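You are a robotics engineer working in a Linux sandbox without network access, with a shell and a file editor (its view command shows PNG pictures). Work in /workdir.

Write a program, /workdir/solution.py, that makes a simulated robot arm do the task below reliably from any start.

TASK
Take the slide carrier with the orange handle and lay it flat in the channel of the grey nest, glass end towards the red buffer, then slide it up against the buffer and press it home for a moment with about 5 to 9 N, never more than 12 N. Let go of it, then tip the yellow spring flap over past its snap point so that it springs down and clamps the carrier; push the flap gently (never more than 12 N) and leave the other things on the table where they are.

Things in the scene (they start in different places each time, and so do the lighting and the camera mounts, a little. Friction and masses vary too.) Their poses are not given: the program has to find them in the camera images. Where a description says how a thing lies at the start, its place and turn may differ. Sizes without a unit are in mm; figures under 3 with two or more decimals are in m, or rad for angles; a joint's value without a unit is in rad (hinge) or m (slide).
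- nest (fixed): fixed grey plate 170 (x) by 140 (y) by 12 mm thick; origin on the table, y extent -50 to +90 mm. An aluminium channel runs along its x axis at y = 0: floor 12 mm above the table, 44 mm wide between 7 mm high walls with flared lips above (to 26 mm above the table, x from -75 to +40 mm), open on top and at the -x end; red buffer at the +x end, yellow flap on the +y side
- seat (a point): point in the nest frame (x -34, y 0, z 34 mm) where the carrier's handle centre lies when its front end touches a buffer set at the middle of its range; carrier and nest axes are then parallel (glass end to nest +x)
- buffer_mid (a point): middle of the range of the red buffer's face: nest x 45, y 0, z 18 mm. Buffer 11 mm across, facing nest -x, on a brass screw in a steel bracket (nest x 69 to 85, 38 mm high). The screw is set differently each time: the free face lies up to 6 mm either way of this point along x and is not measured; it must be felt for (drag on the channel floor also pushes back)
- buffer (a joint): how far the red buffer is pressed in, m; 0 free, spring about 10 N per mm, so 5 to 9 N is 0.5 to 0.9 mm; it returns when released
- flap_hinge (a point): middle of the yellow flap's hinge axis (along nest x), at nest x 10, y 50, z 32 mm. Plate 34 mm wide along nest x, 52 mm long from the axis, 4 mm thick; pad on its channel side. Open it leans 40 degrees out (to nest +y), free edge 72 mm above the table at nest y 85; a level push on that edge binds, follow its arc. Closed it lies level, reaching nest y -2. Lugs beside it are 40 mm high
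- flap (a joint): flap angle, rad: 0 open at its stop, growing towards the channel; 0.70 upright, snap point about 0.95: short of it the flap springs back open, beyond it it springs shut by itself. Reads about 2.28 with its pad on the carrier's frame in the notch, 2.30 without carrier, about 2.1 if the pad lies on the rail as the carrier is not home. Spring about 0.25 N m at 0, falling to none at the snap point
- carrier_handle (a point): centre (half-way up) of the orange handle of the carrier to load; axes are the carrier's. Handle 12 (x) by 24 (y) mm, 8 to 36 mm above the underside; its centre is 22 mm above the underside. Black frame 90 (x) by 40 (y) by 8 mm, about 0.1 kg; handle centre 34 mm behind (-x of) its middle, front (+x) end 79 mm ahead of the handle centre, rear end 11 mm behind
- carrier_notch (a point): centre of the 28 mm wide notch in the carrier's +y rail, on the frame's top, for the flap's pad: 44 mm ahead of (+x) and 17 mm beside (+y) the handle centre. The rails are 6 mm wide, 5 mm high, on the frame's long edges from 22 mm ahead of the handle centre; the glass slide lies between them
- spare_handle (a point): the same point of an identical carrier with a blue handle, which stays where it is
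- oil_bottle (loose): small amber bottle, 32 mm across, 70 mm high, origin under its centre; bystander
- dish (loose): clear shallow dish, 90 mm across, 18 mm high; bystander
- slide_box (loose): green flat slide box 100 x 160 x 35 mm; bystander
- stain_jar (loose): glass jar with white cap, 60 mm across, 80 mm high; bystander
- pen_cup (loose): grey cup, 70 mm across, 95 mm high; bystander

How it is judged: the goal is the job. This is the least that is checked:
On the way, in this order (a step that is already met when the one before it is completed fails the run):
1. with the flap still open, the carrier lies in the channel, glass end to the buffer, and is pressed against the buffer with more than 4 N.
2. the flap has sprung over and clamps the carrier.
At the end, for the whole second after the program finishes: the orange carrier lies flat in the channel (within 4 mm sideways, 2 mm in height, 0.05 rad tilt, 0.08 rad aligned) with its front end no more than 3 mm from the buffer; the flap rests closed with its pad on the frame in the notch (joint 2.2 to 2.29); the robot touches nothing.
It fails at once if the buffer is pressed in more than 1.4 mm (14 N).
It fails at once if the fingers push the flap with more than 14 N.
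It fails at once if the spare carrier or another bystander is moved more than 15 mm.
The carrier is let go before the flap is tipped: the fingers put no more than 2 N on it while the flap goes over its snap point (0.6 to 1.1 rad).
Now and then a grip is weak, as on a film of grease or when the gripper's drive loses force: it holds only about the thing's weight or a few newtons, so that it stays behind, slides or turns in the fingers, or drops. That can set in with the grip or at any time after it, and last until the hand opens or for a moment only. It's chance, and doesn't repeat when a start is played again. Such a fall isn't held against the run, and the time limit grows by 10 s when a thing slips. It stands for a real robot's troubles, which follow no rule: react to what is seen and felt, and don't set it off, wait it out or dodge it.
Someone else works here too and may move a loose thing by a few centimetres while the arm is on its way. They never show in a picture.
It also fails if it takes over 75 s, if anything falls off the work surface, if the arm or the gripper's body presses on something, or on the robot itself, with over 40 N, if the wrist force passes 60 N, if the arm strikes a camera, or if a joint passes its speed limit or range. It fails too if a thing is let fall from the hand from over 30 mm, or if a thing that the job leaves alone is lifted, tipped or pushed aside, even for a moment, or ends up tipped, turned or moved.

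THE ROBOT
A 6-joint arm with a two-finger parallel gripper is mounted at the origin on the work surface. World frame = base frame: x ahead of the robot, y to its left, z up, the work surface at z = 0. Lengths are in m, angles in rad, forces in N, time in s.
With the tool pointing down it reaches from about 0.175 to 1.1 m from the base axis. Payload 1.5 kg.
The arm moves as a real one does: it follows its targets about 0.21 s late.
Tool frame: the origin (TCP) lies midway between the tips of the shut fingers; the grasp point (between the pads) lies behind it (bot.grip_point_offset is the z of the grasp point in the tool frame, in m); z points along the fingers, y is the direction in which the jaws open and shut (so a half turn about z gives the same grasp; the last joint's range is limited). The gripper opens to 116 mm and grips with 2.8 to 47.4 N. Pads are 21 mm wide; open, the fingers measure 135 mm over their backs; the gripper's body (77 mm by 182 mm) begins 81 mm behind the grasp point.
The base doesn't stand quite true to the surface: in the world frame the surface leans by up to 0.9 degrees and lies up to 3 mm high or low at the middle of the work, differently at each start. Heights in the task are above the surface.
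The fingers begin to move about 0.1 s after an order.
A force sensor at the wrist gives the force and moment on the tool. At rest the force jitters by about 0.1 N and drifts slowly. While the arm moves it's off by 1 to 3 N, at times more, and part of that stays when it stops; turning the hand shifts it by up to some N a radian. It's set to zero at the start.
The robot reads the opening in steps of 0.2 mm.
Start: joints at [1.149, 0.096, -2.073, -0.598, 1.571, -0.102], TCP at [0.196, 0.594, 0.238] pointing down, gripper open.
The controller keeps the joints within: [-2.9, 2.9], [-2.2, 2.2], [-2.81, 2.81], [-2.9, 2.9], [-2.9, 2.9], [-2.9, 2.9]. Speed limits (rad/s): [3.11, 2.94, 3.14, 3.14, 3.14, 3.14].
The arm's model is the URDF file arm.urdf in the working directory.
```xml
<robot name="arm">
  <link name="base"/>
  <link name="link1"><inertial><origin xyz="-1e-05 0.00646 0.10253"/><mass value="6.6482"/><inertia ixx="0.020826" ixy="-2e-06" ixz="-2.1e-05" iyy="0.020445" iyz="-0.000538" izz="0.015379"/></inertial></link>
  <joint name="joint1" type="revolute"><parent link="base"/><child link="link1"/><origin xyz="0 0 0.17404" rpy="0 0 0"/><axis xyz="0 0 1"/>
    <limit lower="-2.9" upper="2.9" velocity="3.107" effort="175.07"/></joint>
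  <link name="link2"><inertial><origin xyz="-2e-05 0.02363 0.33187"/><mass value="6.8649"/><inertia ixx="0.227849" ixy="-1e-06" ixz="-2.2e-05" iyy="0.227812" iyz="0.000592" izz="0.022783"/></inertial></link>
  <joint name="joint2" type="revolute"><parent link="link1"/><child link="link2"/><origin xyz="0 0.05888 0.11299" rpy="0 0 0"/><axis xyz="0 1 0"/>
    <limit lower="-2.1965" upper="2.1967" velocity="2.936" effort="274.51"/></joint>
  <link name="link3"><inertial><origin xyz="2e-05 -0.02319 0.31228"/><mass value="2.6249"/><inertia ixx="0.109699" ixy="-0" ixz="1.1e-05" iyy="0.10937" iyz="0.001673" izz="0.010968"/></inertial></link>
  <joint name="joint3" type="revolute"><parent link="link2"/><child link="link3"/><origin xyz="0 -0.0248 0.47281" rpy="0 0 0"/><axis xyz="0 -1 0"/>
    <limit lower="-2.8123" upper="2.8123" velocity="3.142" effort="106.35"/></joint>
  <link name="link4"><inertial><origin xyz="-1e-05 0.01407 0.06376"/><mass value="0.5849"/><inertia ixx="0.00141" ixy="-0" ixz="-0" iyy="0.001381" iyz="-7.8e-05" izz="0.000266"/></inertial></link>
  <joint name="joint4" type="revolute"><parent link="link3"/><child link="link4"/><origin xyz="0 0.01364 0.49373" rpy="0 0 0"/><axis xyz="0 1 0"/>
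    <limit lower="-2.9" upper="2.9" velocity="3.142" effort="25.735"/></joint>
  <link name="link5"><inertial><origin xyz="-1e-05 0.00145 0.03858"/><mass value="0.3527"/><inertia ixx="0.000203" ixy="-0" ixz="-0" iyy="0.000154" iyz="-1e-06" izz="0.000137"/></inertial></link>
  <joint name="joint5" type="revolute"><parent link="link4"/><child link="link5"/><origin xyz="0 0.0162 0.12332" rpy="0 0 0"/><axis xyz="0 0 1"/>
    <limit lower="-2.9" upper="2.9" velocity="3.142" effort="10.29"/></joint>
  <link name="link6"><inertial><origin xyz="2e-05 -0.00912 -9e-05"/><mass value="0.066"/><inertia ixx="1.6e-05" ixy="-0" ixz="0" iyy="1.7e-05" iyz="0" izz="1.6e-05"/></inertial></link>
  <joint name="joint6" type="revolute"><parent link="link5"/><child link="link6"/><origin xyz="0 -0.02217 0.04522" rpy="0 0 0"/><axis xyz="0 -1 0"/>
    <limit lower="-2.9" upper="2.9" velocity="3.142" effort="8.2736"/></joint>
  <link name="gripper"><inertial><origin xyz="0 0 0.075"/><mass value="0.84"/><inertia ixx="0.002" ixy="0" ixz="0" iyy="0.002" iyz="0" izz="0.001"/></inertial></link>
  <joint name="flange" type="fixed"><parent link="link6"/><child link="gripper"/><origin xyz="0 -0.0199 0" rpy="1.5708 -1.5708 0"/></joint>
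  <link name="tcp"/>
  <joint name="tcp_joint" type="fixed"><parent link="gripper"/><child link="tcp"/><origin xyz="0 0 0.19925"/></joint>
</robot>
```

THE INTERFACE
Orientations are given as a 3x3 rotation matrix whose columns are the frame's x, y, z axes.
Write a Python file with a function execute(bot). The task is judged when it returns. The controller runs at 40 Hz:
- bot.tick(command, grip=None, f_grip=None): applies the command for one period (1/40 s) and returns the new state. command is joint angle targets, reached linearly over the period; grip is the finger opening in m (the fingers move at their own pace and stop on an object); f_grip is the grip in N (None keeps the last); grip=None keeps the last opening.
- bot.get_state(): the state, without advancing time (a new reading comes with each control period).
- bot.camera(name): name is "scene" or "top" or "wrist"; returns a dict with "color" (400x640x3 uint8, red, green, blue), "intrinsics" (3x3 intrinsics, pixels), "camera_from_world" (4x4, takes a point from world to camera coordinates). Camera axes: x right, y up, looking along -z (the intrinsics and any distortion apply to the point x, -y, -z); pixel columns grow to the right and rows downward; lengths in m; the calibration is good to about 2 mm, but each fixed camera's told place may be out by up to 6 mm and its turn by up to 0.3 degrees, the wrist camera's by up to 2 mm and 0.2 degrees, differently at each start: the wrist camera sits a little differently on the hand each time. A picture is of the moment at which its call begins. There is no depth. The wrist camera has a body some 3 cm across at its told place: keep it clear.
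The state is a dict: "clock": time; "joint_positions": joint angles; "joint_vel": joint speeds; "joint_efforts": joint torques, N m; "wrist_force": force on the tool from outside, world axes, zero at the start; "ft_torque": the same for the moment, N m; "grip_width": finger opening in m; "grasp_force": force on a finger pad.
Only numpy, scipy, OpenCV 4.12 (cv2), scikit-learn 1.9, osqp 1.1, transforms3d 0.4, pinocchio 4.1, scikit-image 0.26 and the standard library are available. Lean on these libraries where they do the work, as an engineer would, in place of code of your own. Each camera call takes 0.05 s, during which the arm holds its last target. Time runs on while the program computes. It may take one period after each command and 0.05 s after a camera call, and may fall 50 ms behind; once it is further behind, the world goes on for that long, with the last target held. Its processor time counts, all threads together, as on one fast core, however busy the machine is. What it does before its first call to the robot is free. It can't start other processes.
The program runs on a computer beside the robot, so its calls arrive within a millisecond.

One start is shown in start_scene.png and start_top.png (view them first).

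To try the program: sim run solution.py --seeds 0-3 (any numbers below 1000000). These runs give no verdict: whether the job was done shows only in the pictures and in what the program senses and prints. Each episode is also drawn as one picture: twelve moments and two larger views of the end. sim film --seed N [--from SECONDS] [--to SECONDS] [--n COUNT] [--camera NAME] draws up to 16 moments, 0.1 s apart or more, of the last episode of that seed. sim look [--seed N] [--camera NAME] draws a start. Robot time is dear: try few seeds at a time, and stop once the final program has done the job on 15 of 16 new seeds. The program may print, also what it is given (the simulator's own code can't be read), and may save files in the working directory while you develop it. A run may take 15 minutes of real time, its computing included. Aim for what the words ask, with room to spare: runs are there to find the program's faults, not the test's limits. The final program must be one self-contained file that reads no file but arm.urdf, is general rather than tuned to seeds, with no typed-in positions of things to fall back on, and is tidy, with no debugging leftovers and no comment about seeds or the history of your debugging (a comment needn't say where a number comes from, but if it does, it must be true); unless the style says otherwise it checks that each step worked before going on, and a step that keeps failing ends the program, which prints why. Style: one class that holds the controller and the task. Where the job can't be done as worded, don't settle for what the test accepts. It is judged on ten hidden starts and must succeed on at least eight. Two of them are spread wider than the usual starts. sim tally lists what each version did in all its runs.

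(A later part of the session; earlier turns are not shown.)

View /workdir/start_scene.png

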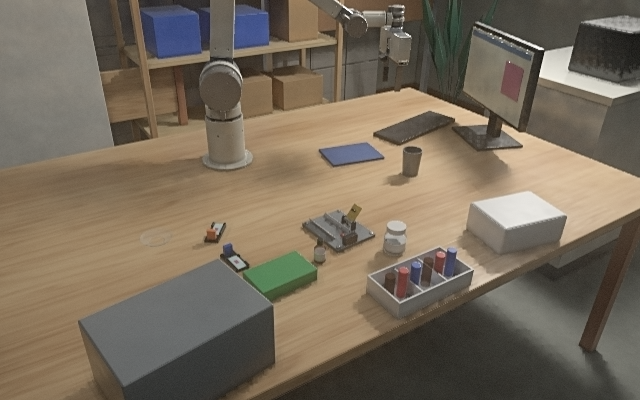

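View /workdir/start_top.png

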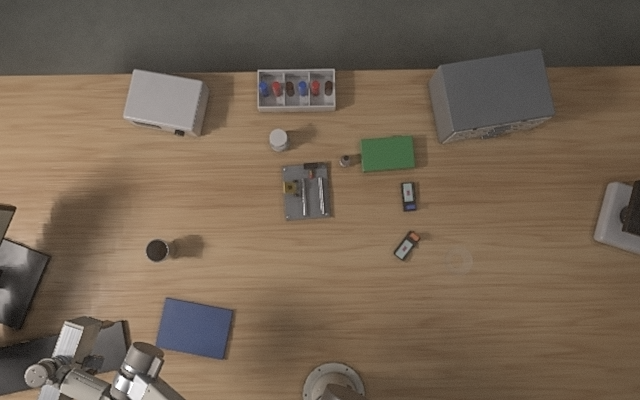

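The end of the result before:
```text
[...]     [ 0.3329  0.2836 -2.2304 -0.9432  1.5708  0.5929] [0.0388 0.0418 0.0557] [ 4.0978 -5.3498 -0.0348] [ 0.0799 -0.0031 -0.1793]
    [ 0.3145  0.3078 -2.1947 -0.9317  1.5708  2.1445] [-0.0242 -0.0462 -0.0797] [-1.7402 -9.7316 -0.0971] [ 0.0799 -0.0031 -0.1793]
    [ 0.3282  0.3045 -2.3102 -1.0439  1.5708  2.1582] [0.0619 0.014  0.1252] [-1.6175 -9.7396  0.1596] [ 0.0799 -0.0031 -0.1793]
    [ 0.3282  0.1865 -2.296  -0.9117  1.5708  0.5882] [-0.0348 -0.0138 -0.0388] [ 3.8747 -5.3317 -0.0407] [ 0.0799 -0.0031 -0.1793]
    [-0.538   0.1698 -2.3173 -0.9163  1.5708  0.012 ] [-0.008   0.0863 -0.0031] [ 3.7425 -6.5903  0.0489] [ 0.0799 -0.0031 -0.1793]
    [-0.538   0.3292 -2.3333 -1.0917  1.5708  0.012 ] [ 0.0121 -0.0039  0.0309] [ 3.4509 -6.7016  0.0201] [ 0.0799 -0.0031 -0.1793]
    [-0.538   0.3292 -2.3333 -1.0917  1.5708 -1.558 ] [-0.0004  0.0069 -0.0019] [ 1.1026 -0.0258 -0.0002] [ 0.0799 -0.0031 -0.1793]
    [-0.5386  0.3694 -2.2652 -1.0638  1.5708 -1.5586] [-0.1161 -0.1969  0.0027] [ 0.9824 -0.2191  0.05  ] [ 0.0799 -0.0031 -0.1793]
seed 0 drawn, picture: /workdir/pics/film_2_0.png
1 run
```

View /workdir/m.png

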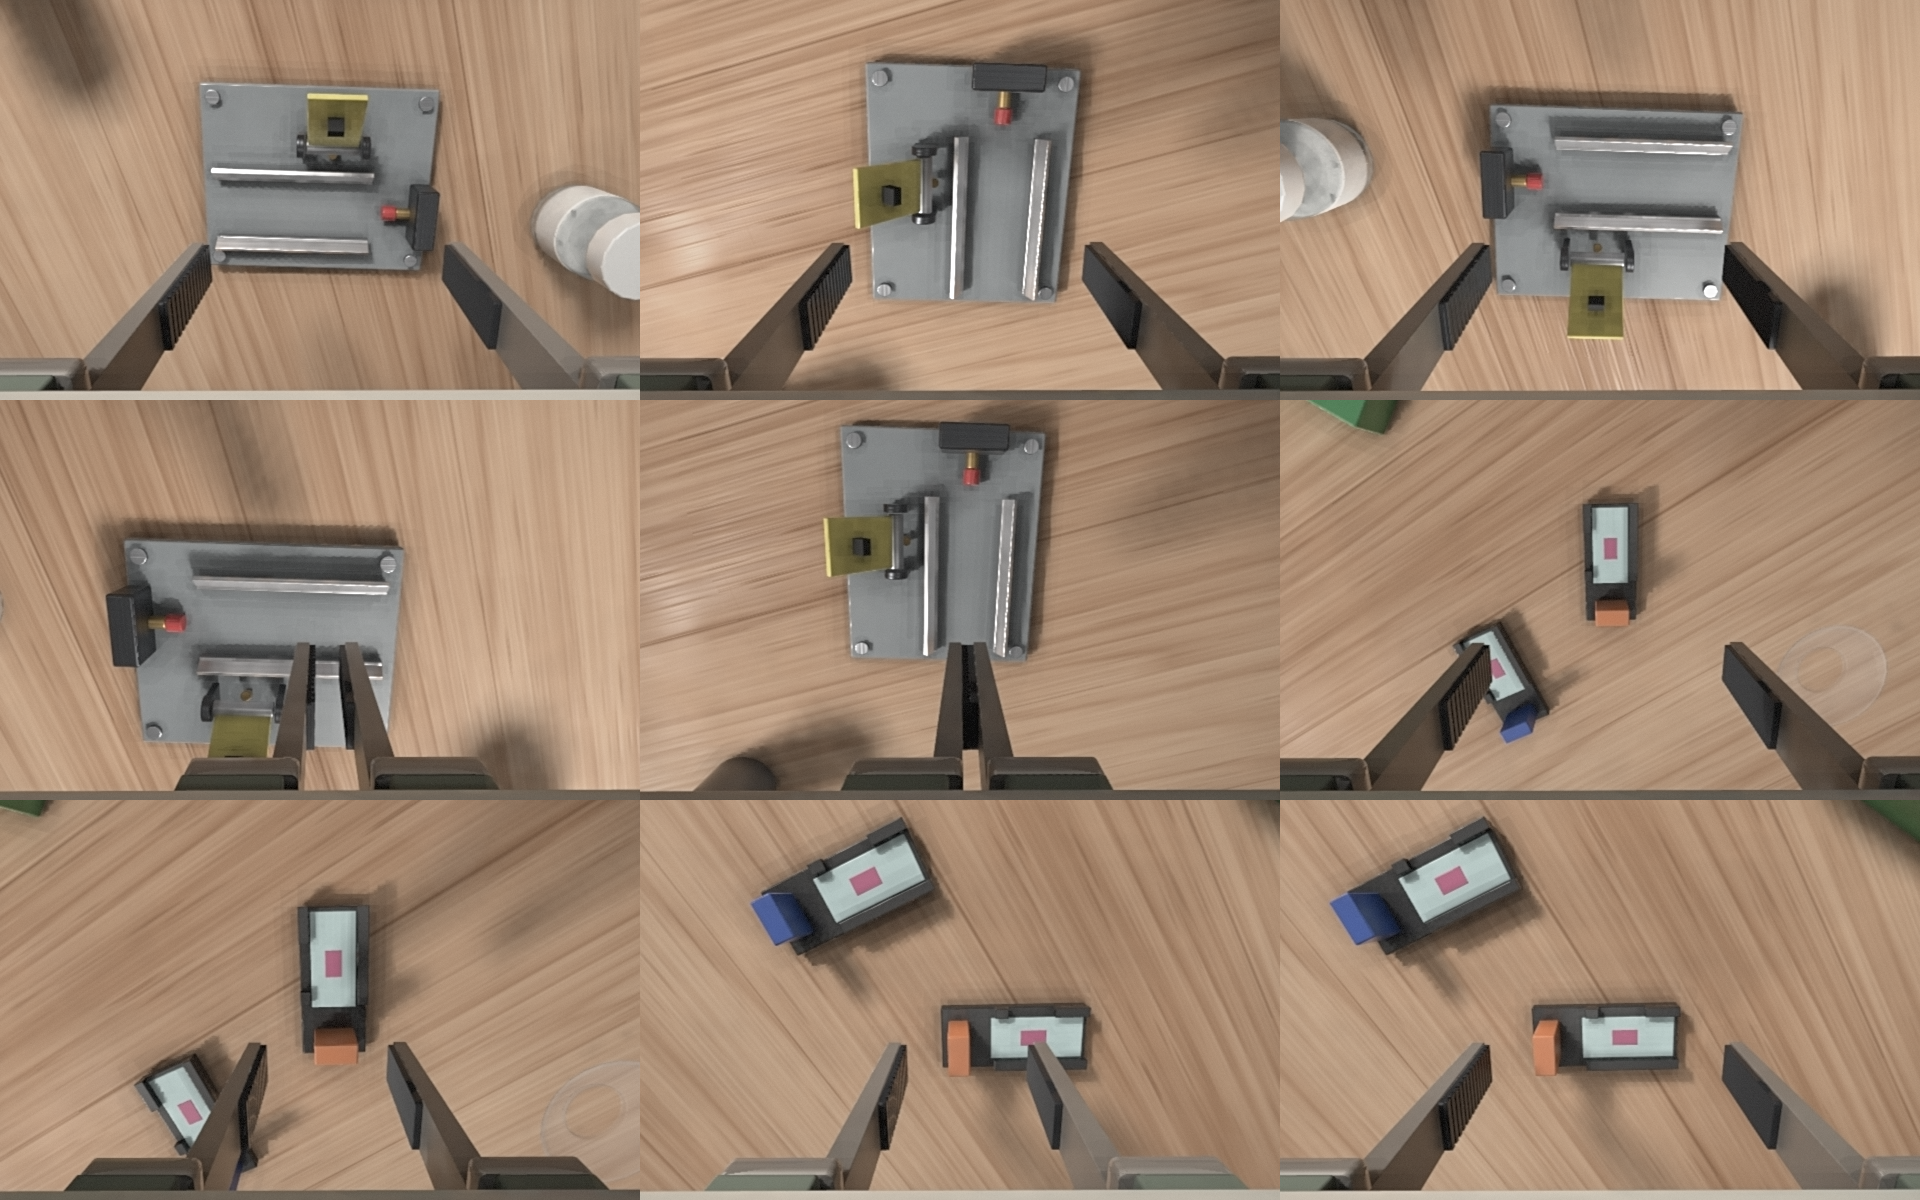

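```bash
cd /workdir; python -c "
import cv2,numpy as np,pickle
V,L=pickle.load(open('d/p1.pkl','rb'))
def z(i,x,y): return cv2.resize(V[i]['color'][y:y+280,x:x+320,::-1],None,fx=3,fy=3,interpolation=cv2.INTER_CUBIC)
cv2.imwrite('m.png',np.vstack([np.hstack([z(1,170,40),z(3,100,100)]),np.hstack([z(6,170,60),z(8,170,100)])]))
H=cv2.cvtColor(V[6]['color'],cv2.COLOR_RGB2HSV)
print('handle',H[255,335],H[238,335],'wood',H[100,100],H[200,500],'glass',H[130,335],'pink',H[163,334],'frame',H[220,335])
for i,(u,v) in {1:(408,221),2:(397,180),7:(468,228),8:(360,218)}.items():
  H=cv2.cvtColor(cv2.imread(f'pics/look_{i}.png'),cv2.COLOR_BGR2HSV);print(H[v-1:v+2,u].tolist(),np.percentile(H[240:340,250:580].reshape(-1,3),[1,50,99],axis=0).tolist())
for i,(u,v) in {1:(232,193),2:(269,179),7:(300,200),8:(287,168)}.items():
  H=cv2.cvtColor(cv2.imread(f'pics/look_{i}.png'),cv2.COLOR_BGR2HSV);print(H[v-1:v+2,u].tolist(),H[v+25,u].tolist())
np.set_printoptions(precision=4,suppress=True,linewidth=150)
print(L[-75::3])
"
```

View /workdir/m.png

```text
handle [ 10 133 184] [ 10 138 102] wood [ 14  87 172] [ 14  79 177] glass [ 84  21 197] pink [170  99 162] frame [10 48 32]
[[10, 102, 157], [10, 111, 177], [10, 121, 173]] [[12.0, 77.0, 119.0], [13.0, 93.0, 147.0], [14.0, 107.0, 179.0]]
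[[9, 128, 161], [9, 124, 165], [9, 117, 165]] [[14.0, 86.0, 127.0], [15.0, 97.0, 148.0], [16.0, 114.0, 161.0]]
[[10, 130, 129], [10, 134, 131], [11, 128, 139]] [[13.0, 81.0, 106.0], [14.0, 92.0, 144.0], [14.0, 105.0, 179.0]]
[[10, 117, 166], [10, 119, 163], [10, 115, 159]] [[14.0, 82.0, 111.0], [14.0, 95.0, 146.0], [15.0, 107.0, 173.0]]
[[23, 126, 109], [23, 124, 113], [24, 129, 105]] [0, 2, 141]
[[24, 97, 161], [25, 104, 160], [25, 118, 140]] [15, 79, 145]
[[21, 118, 108], [21, 123, 106], [22, 125, 102]] [10, 17, 90]
[[23, 123, 102], [23, 132, 91], [23, 140, 82]] [120, 2, 118]
[[22.25    0.5042 -0.2264  0.055   0.5042 -0.2264  0.055   1.0767 -0.1415 -0.0384  0.0599  0.    ]
 [22.375   0.5042 -0.2264  0.055   0.5042 -0.2264  0.055   1.2018 -0.0484  0.0127  0.0599  0.    ]
 [22.45    0.5044 -0.2266  0.055   0.5042 -0.2264  0.055   1.1281 -0.0696  0.0226  0.0599  0.    ]
 [22.525   0.5052 -0.2271  0.055   0.5042 -0.2264  0.055   1.1082 -0.075  -0.0071  0.0652  0.    ]
 [22.6     0.5069 -0.2281  0.055   0.5042 -0.2264  0.055   0.9135 -0.0287  0.3755  0.0743  0.    ]
 [22.675   0.5093 -0.2295  0.055   0.504  -0.2263  0.0543  1.0112 -0.426   0.0305  0.0838  0.    ]
 [22.75    0.5123 -0.2314  0.055   0.5036 -0.226   0.0532  0.6752  0.1003  0.1961  0.0937  0.    ]
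 [22.825   0.5158 -0.2335  0.055   0.5047 -0.2267  0.0526  0.9326  0.7953 -0.448   0.1034  0.    ]
 [22.9     0.5194 -0.2357  0.055   0.5085 -0.229   0.0534  0.7273  0.6667  0.2174  0.1125  0.    ]
 [22.975   0.5227 -0.2378  0.055   0.5128 -0.2316  0.0542 -0.334  -0.2834 -0.6626  0.1154  0.    ]
 [23.05    0.5256 -0.2396  0.055   0.5171 -0.2341  0.0548  0.0545 -0.6903  0.9768  0.1158  0.    ]
 [23.125   0.5278 -0.2409  0.055   0.5208 -0.2363  0.055   0.7299  0.0914  0.608   0.116   0.    ]
 [23.2     0.5291 -0.2417  0.055   0.5237 -0.2383  0.055   0.0712  0.1732  0.0342  0.116   0.    ]
 [23.275   0.5297 -0.2421  0.055   0.526  -0.24    0.055   0.736  -0.2491 -0.0342  0.116   0.    ]
 [23.35    0.5298 -0.2421  0.055   0.5277 -0.2411  0.055   1.252   0.002  -0.0005  0.116   0.    ]
 [23.425   0.5298 -0.2421  0.055   0.5287 -0.2417  0.055   1.0748 -0.0398  0.1863  0.116   0.    ]
 [23.5     0.5298 -0.2421  0.055   0.5292 -0.242   0.055   0.9429  0.2097 -0.1051  0.116   0.    ]
 [23.575   0.5298 -0.2421  0.055   0.5293 -0.2421  0.055   1.1127 -0.1001  0.0524  0.116   0.    ]
 [23.65    0.5298 -0.2421  0.055   0.5294 -0.2422  0.055   0.8593 -0.2921 -0.0475  0.116   0.    ]
 [23.725   0.5298 -0.2421  0.055   0.5295 -0.2422  0.055   0.8558 -0.211   0.1379  0.116   0.    ]
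 [23.8     0.5298 -0.2421  0.055   0.5296 -0.2423  0.055   1.0491 -0.152   0.0216  0.116   0.    ]
 [23.875   0.5298 -0.2421  0.055   0.5296 -0.2423  0.055   0.9324 -0.1979  0.2451  0.116   0.    ]
 [23.95    0.5298 -0.2421  0.055   0.5296 -0.2423  0.055   1.0918 -0.232  -0.0468  0.116   0.    ]
 [24.025   0.5298 -0.2421  0.055   0.5296 -0.2423  0.055   0.905  -0.1177 -0.0533  0.116   0.    ]
 [24.1     0.5298 -0.2421  0.055   0.5297 -0.2423  0.055   0.9422 -0.2167 -0.0652  0.116   0.    ]]
```

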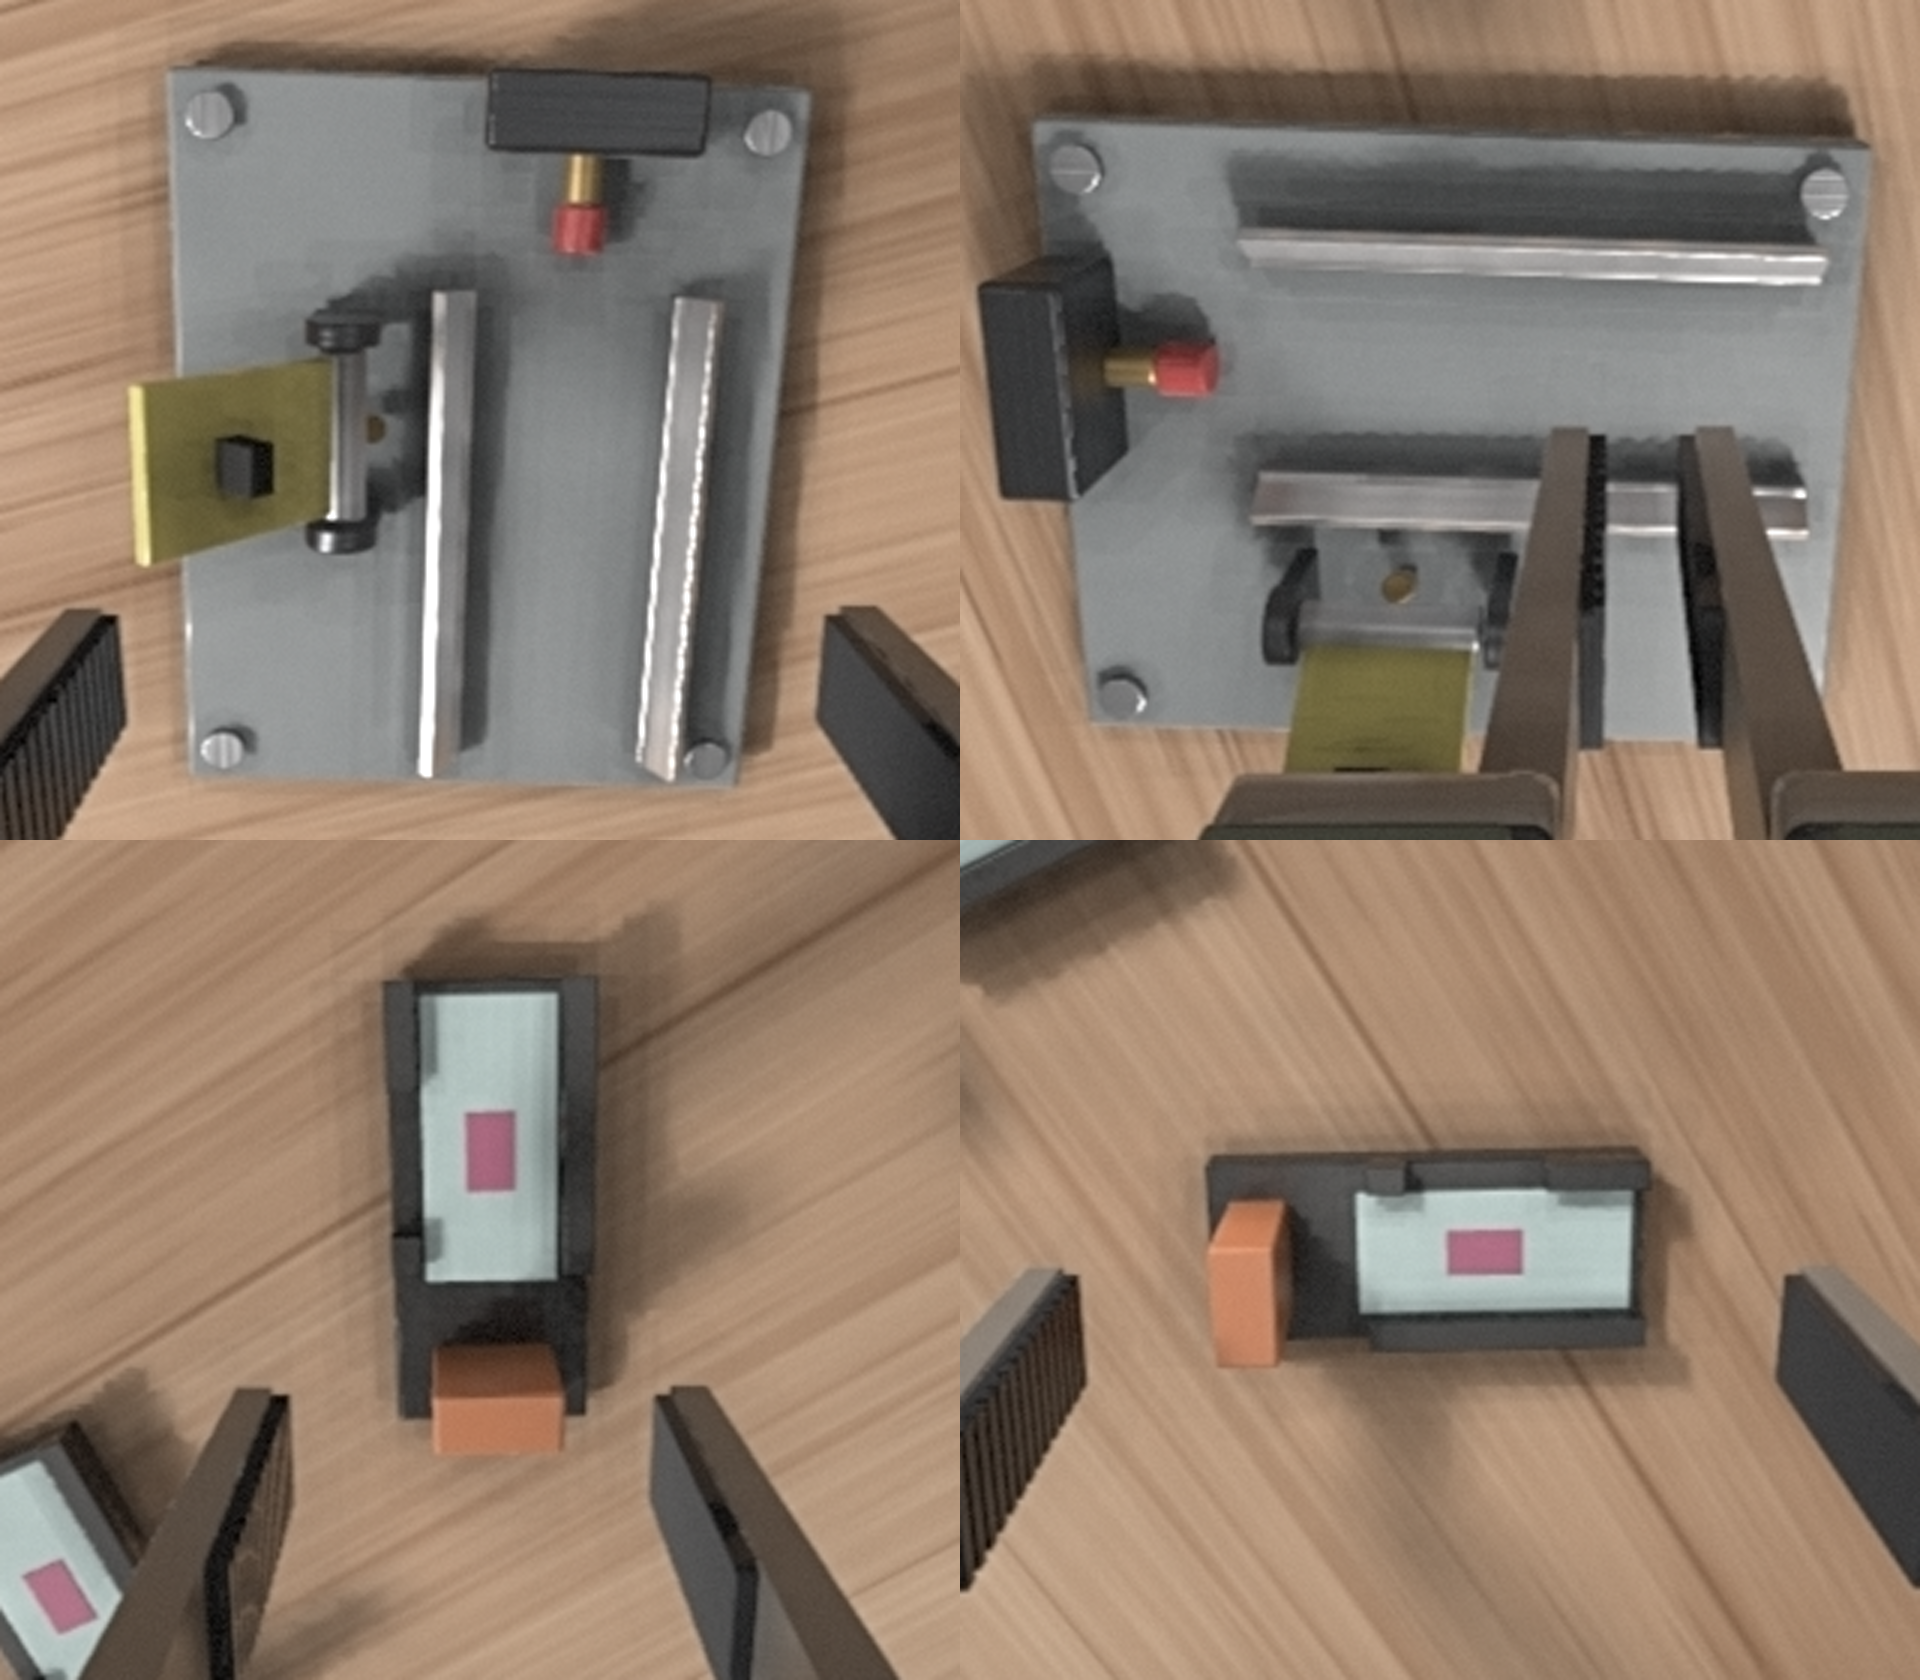

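```bash
cd /workdir; cat > head.py <<'E'
"""Load the orange slide carrier into the nest, press it home and close the spring flap.

Poses are 4x4 matrices. The nest's origin is on the table; the carrier's is on its underside,
below the handle. The top camera gives rough poses, which are refined by fitting the outlines
of box models to wrist pictures. The channel floor, the buffer and the flap are felt for.
"""
from collections import deque
from itertools import product

import cv2
import numpy as np
import pinocchio as pin
from scipy import ndimage
from scipy.optimize import least_squares

MM = 1e-3
DT = 1 / 40

# Box models: (look, low corner, high corner) in mm. A box without a look only hides others.
NEST = [("grey", (-85, -50, 0), (85, 90, 12)),
        (None, (67, -25, 12), (87, 25, 40)),
        (None, (-10, 62, 45), (30, 89, 76)),
        (None, (-77, -33, 12), (42, -21, 27)),
        (None, (-77, 21, 12), (42, 33, 27))]
CARRIER = [("dark", (-11, -20, 0), (79, 20, 8)),
           ("dark", (22, -20, 8), (79, -14, 13)),
           ("dark", (22, 14, 8), (30, 20, 13)),
           ("dark", (58, 14, 8), (79, 20, 13)),
           ("red", (-6, -12, 8), (6, 12, 36)),
           ("bright", (20, -13, 8), (77, 13, 9))]


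class StepFailed(Exception):
    """A step did not have the result it should have."""


def pose(x=0.0, y=0.0, z=0.0, yaw=0.0):
    return pin.SE3(pin.exp3(np.array([0.0, 0.0, yaw])), np.array([x, y, z], float)).homogeneous


def apply(T, points):
    return np.asarray(points) @ T[:3, :3].T + T[:3, 3]


def relative(A, B):
    """B in the frame of A."""
    return np.linalg.solve(A, B)


def yaw_of(T):
    return np.arctan2(T[1, 0], T[0, 0])


def tilt_of(T):
    return np.arccos(np.clip(T[2, 2], -1, 1))


def wrap(angle):
    return (angle + np.pi) % (2 * np.pi) - np.pi


def grid(xs, ys, z):
    """All combinations of coordinates given in mm, as points in m."""
    return np.array(list(product(xs, ys, [z])), float) * MM


def project(view, points):
    p = (apply(view["camera_from_world"], points) * [1, -1, -1]) @ view["intrinsics"].T
    return p[..., :2] / p[..., 2:]


def unproject(view, pixels, height):
    """Where the rays through the pixels reach a height."""
    camera = np.linalg.inv(view["camera_from_world"])
    rays = np.c_[pixels, np.ones(len(pixels))] @ np.linalg.inv(view["intrinsics"]).T
    rays = (rays * [1, -1, -1]) @ camera[:3, :3].T
    return camera[:3, 3] + rays * (height - camera[2, 3]) / rays[:, 2:]


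def sample(image, pixels):
    return ndimage.map_coordinates(image, [pixels[..., 1], pixels[..., 0]], order=1, mode="nearest")


def looks_of(color):
    """One image per look, high where the picture has that look."""
    r, g, b = cv2.split(color.astype(np.float32))
    light = (r + g + b) / np.median((r + g + b)[::4, ::4])
    return {"bright": 0.3 * light, "dark": -0.3 * light,
            "grey": (b - r) / (b + r + 10),
            "red": (r - g) / (r + g + 30),
            "yellow": (g - b - 2 * np.abs(r - g)) / (g + b + 30)}


def search(view, look, anchor, heights, score):
    """Best level pose that has its anchor point on one of the picture's peaks of a look.

    score(read) rates all trial poses at once; read(look, points) gives each pose's values.
    """
    def best(places, yaws):
        turns = np.array([pose(yaw=yaw)[:3, :3].T for yaw in yaws])

        def read(name, points):
            world = places[:, None, None] + (points - anchor) @ turns
            return sample(view[name], project(view, world))

        scores = score(read)
        i, j = np.unravel_index(scores.argmax(), scores.shape)
        return places[i], yaws[j], scores[i, j]

    camera_height = np.linalg.inv(view["camera_from_world"])[2, 3]
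    image = cv2.GaussianBlur(view[look], (0, 0), 4 * MM * view["intrinsics"][0, 0] / camera_height)
    rows, cols = np.nonzero(image == cv2.dilate(image, np.ones((5, 5))))
    contrast = image - cv2.erode(image, np.ones((15, 15)))
    order = np.argsort(-(image + contrast / 2)[rows, cols])[:150]
    peaks = np.c_[cols, rows][order]
    place, yaw, _ = best(np.vstack([unproject(view, peaks, h + anchor[2]) for h in heights]),
                         np.arange(0, 2 * np.pi, 0.13))
    steps = np.linspace(-6, 6, 9)
    place, yaw, value = best(place + grid(steps, steps, 0), yaw + np.linspace(-0.18, 0.18, 19))
    return pose(*place, yaw) @ pose(*-anchor), value


def spot_nest(view):
    """Rough pose of the nest: a yellow flap on a grey plate with table around it."""
    inside = grid(np.linspace(-80, 80, 8), np.linspace(-45, 85, 7), 12)
    around = np.vstack([grid([-91, 91], np.linspace(-45, 85, 7), 6),
                        grid(np.linspace(-80, 80, 8), [-56, 96], 6)])
    flap = grid([-2, 10, 22], [78], 65)

    def score(read):
        plate = read("grey", inside).clip(max=0).mean(-1) - read("grey", around).mean(-1)
        return plate.clip(0) * (read("yellow", flap).mean(-1) - np.median(view["yellow"]))

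    found, value = search(view, "yellow", np.array([10, 72, 58]) * MM, [0], score)
    view["value"] = value
    return found if value > 0.006 else None


def spot_carrier(view, heights=(0,)):
    """Rough pose of the carrier: an orange handle and pale glass on a black frame."""
    frame = np.vstack([grid(np.linspace(12, 74, 6), [-17, 17], 10), grid([14], [-8, 0, 8], 8)])
    glass = grid([27, 34, 62, 70], [-6, 6], 9)
    handle = grid([-2, 2], [-6, 0, 6], 34)

    def score(read):
        contrast = read("bright", glass).mean(-1) - read("bright", frame).mean(-1)
        orange = np.minimum(read("red", handle).mean(-1) - read("red", glass).mean(-1),
                            read("grey", glass).mean(-1) - read("grey", handle).mean(-1))
        return contrast.clip(0) * orange

    found, value = search(view, "red", np.array([0, 0, 30]) * MM, heights, score)
    view["value"] = value
    return found if value > 0.012 else None


def outline(boxes, eye):
    """Points on the boxes' silhouettes as seen from eye: (points, outward normals, box numbers)."""
    points, normals, owners = [], [], []
    for number, (look, *corners) in enumerate(boxes):
        if look is None:
            continue
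        corners = np.array(corners) * MM
        facing = np.array([eye < corners[0], eye > corners[1]])
        for axis, i, j in product(range(3), (0, 1), (0, 1)):
            u, v = (axis + 1) % 3, (axis + 2) % 3
            along = np.arange(corners[0, axis] + 2 * MM, corners[1, axis] - 1.5 * MM, 2 * MM)
            if facing[i, u] == facing[j, v] or not len(along):
                continue
            edge = np.empty((len(along), 3))
            edge[:, axis], edge[:, u], edge[:, v] = along, corners[i, u], corners[j, v]
            normal = np.cross(np.eye(3)[axis], edge[0] - eye)
            normal *= np.sign(normal @ (edge[0] - corners.mean(0))) / np.linalg.norm(normal)
            points += list(edge)
            normals += [normal] * len(edge)
            owners += [number] * len(edge)
    return np.array(points), np.array(normals), np.array(owners)


def ray_entry(eye, points, low, high):
    """Share of the way from eye to each point at which the ray enters a box (inf if never)."""
    ends = (np.array([low, high])[:, None] * MM - eye) / (points - eye + 1e-12)
    enter, leave = ends.min(0).max(-1), ends.max(0).min(-1)
    return np.where((enter < leave) & (leave > 0), enter, np.inf)


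def find_edges(view, boxes, T, others, reach):
    """Match the visible outline of a model at T to steps in the picture within reach pixels."""
    eye_world = np.linalg.inv(view["camera_from_world"])[:3, 3]
    eye = apply(np.linalg.inv(T), eye_world)
    points, normals, owners = outline(boxes, eye)
    looks = np.array([boxes[i][0] for i in owners])
    beside = points + 1.2 * MM * normals
    pixels = project(view, apply(T, points))
    seen = np.all((pixels > 4) & (pixels < np.array(view["red"].shape[::-1]) - 5), axis=1)
    for number, (look, low, high) in enumerate(boxes):
        entry = ray_entry(eye, beside, low, high)
        seen &= (owners == number) | np.where(looks == look, np.isinf(entry), entry > 0.995)
    for place, other in others:
        local_eye, local = apply(np.linalg.inv(place), eye_world), apply(relative(place, T), beside)
        for _, low, high in other:
            seen &= ray_entry(local_eye, local, low, high) > 0.98
    points, looks, pixels = points[seen], looks[seen], pixels[seen]
    across = project(view, apply(T, beside[seen])) - pixels
    across /= np.linalg.norm(across, axis=1, keepdims=True)
    offsets = np.arange(-reach - 2, reach + 2.01, 0.2)
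    lines = pixels[:, None] + offsets[:, None] * across[:, None]
    profiles = np.zeros(lines.shape[:2])
    for look in set(looks):
        profiles[looks == look] = sample(view[look], lines[looks == look])
    fall = -ndimage.gaussian_filter1d(profiles, 4, order=1, mode="nearest") / 0.2
    shift = offsets[(fall * np.exp(-0.5 * (offsets / (reach + 3)) ** 2)).argmax(1)]
    return points, pixels + shift[:, None] * across, across, fall.max(1) > 0.008


def fit(views, boxes, start, tilt_spread, others=(), reaches=(12, 6, 3, 2)):
    """Refine a model's pose in wrist views. Returns it and the share of the outline that agrees."""
    def moved(x):
        T = start.copy()
        T[:3, :3] = pin.exp3(x[3:]) @ start[:3, :3]
        T[:3, 3] += x[:3]
        return T

    def misses(x):
        T = moved(x)
        return np.concatenate([((project(view, apply(T, points)) - found) * across).sum(1)[clear]
                               for view, (points, found, across, clear) in zip(views, matches)])

    spread = np.array([0.03, 0.03, 0.01, tilt_spread, tilt_spread, 0.3])
    x = np.zeros(6)
    for reach in reaches:
        matches = [find_edges(view, boxes, moved(x), [view["hand"], *others], reach) for view in views]
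        x = least_squares(lambda x: np.r_[misses(x), x / spread], x, x_scale=spread,
                          loss="cauchy", f_scale=reach / 4, max_nfev=12).x
    total = sum(len(match[0]) for match in matches)
    return moved(x), np.sum(np.abs(misses(x)) < 1.2) / max(total, 60)


def hand_boxes(width):
    """The fingers and the gripper's body in the tool frame, with a margin."""
    gap = width / MM / 2
    return [(None, (-14, gap - 1, -90), (14, gap + 12, 2)),
            (None, (-14, -gap - 12, -90), (14, -gap + 1, 2)),
            (None, (-40, -91, -150), (19, 91, -90))]
E
cat > t1.py <<'E'
from head import *
import pickle,time
np.set_printoptions(precision=2,suppress=True,linewidth=150)
top=pickle.load(open('d/s0.pkl','rb'))['top']
def draw(I,v,B,T,s=1):
    e=apply(np.linalg.inv(T),np.linalg.inv(v['camera_from_world'])[:3,3])
    for p in project(v,apply(T,outline(B,e)[0])): cv2.circle(I,tuple(np.round((p+.5)*s-.5).astype(int)),s//3,(0,255,0),-1)
O=[]
for f in [f'pics/look_{i}.png' for i in range(8,1,-1)]+['start_top.png',None]:
    v=dict(top)
    if f: v['color']=cv2.imread(f)[...,::-1]
    t=time.time();v.update(looks_of(v['color']));N=spot_nest(v);a=v['value'];C=spot_carrier(v);print(round(a,4),round(v['value'],4),time.time()-t,project(v,N[:3,3]),yaw_of(N),project(v,C[:3,3]),yaw_of(C))
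V,L=pickle.load(open('d/p1.pkl','rb'))
W=[.116]*3+[.012,0,.116,.06,.06,.116]
for i,v in enumerate(V):
    v.update(looks_of(v['color']));v['hand']=(v['T'],hand_boxes(W[i]));t=time.time()
    B,S=(NEST,N) if i<5 else (CARRIER,spot_carrier(v))
    T,q=fit([v],B,S,.02)
    print(i,S[:3,3]*1e3,T[:3,3]*1e3,np.degrees([*T[:2,2],yaw_of(T)]),q,time.time()-t,v.get('value'))
    I=cv2.resize(v['color'][...,::-1],None,fx=3,fy=3,interpolation=cv2.INTER_CUBIC);draw(I,v,B,T,3);O.append(I[200:950,500:1400])
for B,S,vs in((NEST,N,V[:5]),(CARRIER,T,V[5:])):
    T,q=fit(vs,B,S,.02);print(T[:3,3]*1e3,np.degrees([*T[:2,2],yaw_of(T)]),q)
cv2.imwrite('m.png',np.vstack([np.hstack([O[0],O[3]]),np.hstack([O[6],O[8]])]))
for v in V[6:]:
    T,_=fit([v],CARRIER[:5],T,.01);p,f,a,c=find_edges(v,CARRIER,T,[v['hand']],3);r=-((project(v,apply(T,p))-f)*a).sum(1);p=np.round(p*1e3,1);print(T[:3,3]*1e3)
    print({f'{"xy"[k]}{x}':round(float(np.median(r[m])*.57),2) for k,x in[(0,-11),(0,79),(1,20),(1,-20),(0,20),(0,77),(1,13),(1,-13),(0,6),(0,-6),(1,12),(1,-12)] if (m:=(p[:,k]==x)&c).sum()>2})
E
python t1.py
```

View /workdir/m.png

```text
0.0308 0.0778 0.17622876167297363 [311.41 180.71] -0.2131853071795862 [360.2  219.02] 1.02
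0.02 0.0458 0.16330385208129883 [324.77 209.8 ] -0.11318530717958655 [465.46 228.31] 1.34
0.0198 0.0611 0.12462806701660156 [388.68 131.18] 2.1599999999999997 [394.48 209.21] -0.8531853071795867
0.0242 0.0662 0.12369298934936523 [314.28 205.38] -0.28318530717958645 [398.4  220.97] 0.17
0.0322 0.038 0.12857365608215332 [407.88 134.8 ] 1.44 [423.86 169.04] -2.9531853071795866
0.0217 0.0691 0.12122035026550293 [318.44 233.  ] -0.31318530717958587 [393.98 225.38] 0.34
0.033 0.0549 0.12400341033935547 [297.69 178.89] 0.38999999999999996 [394.51 181.26] -1.3531853071795859
0.02 0.0442 0.11195969581604004 [386.85 147.57] 1.83 [413.11 235.67] 2.47
0.0387 0.0566 0.10701990127563477 [257.46 207.31] -0.28318530717958645 [405.7  223.41] -0.5231853071795858
0 [551.59 229.2    0.  ] [544.77 227.8    3.89] [ -0.02  -0.27 -16.65] 1.0 0.026239871978759766 None
1 [551.59 229.2    0.  ] [544.68 228.31   3.82] [ -0.19  -0.66 -16.66] 0.9839357429718876 0.02621173858642578 None
2 [551.59 229.2    0.  ] [545.31 228.49   3.53] [ -0.43  -0.54 -16.67] 0.9674418604651163 0.02385711669921875 None
3 [551.59 229.2    0.  ] [545.24 229.17   3.41] [ -0.78   0.01 -16.67] 0.973404255319149 0.022551536560058594 None
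4 [551.59 229.2    0.  ] [544.77 228.35   3.87] [ -0.3  -0.7 -16.7] 0.986784140969163 0.02477240562438965 None
5 [ 496.96 -227.1    -0.  ] [ 498.15 -228.35   -2.06] [ -5.06  -0.54 -30.34] 0.7432950191570882 0.09533381462097168 0.062177528
6 [ 500.27 -229.3     0.  ] [ 498.06 -228.69   -2.15] [ -6.09   0.79 -30.33] 0.8084291187739464 0.08225297927856445 0.06505222
7 [ 501.44 -224.64    0.  ] [ 497.48 -229.49    1.3 ] [  2.17   0.03 -30.83] 0.8356164383561644 0.08123302459716797 0.05873539
8 [ 503.44 -226.72    0.  ] [ 497.17 -230.19   -1.42] [ -1.36   0.98 -29.76] 0.8612244897959184 0.06895971298217773 0.058556553
[544.98 228.31   4.21] [ -0.16  -0.33 -16.6 ] 0.9385964912280702
[ 497.63 -229.02    0.73] [ -1.55   0.08 -30.13] 0.7876016260162602
[ 497.85 -228.71   -0.38]
{'x-11': 0.11, 'x79': -0.23, 'y20': 0.11, 'y-20': 0.11, 'x20': 0.63, 'x77': -1.03, 'y13': 0.63, 'x6': 0.11, 'x-6': 0.0, 'y12': 0.0, 'y-12': 0.11}
[ 497.23 -230.46   -2.48]
{'x-11': 0.0, 'x79': 0.0, 'y20': 0.0, 'y-20': -0.11, 'x20': -0.11, 'x77': -0.46, 'y13': 0.57, 'y-13': 0.0, 'x6': 1.71, 'x-6': 0.17, 'y12': 0.63, 'y-12': 1.48}
[ 497.5  -230.27   -1.48]
{'x-11': 0.23, 'x79': -0.06, 'y20': 0.0, 'y-20': 0.11, 'x20': 0.46, 'x77': -0.8, 'y13': 0.46, 'y-13': -0.23, 'x6': 0.23, 'x-6': 0.51, 'y12': 1.14, 'y-12': 0.11}
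```

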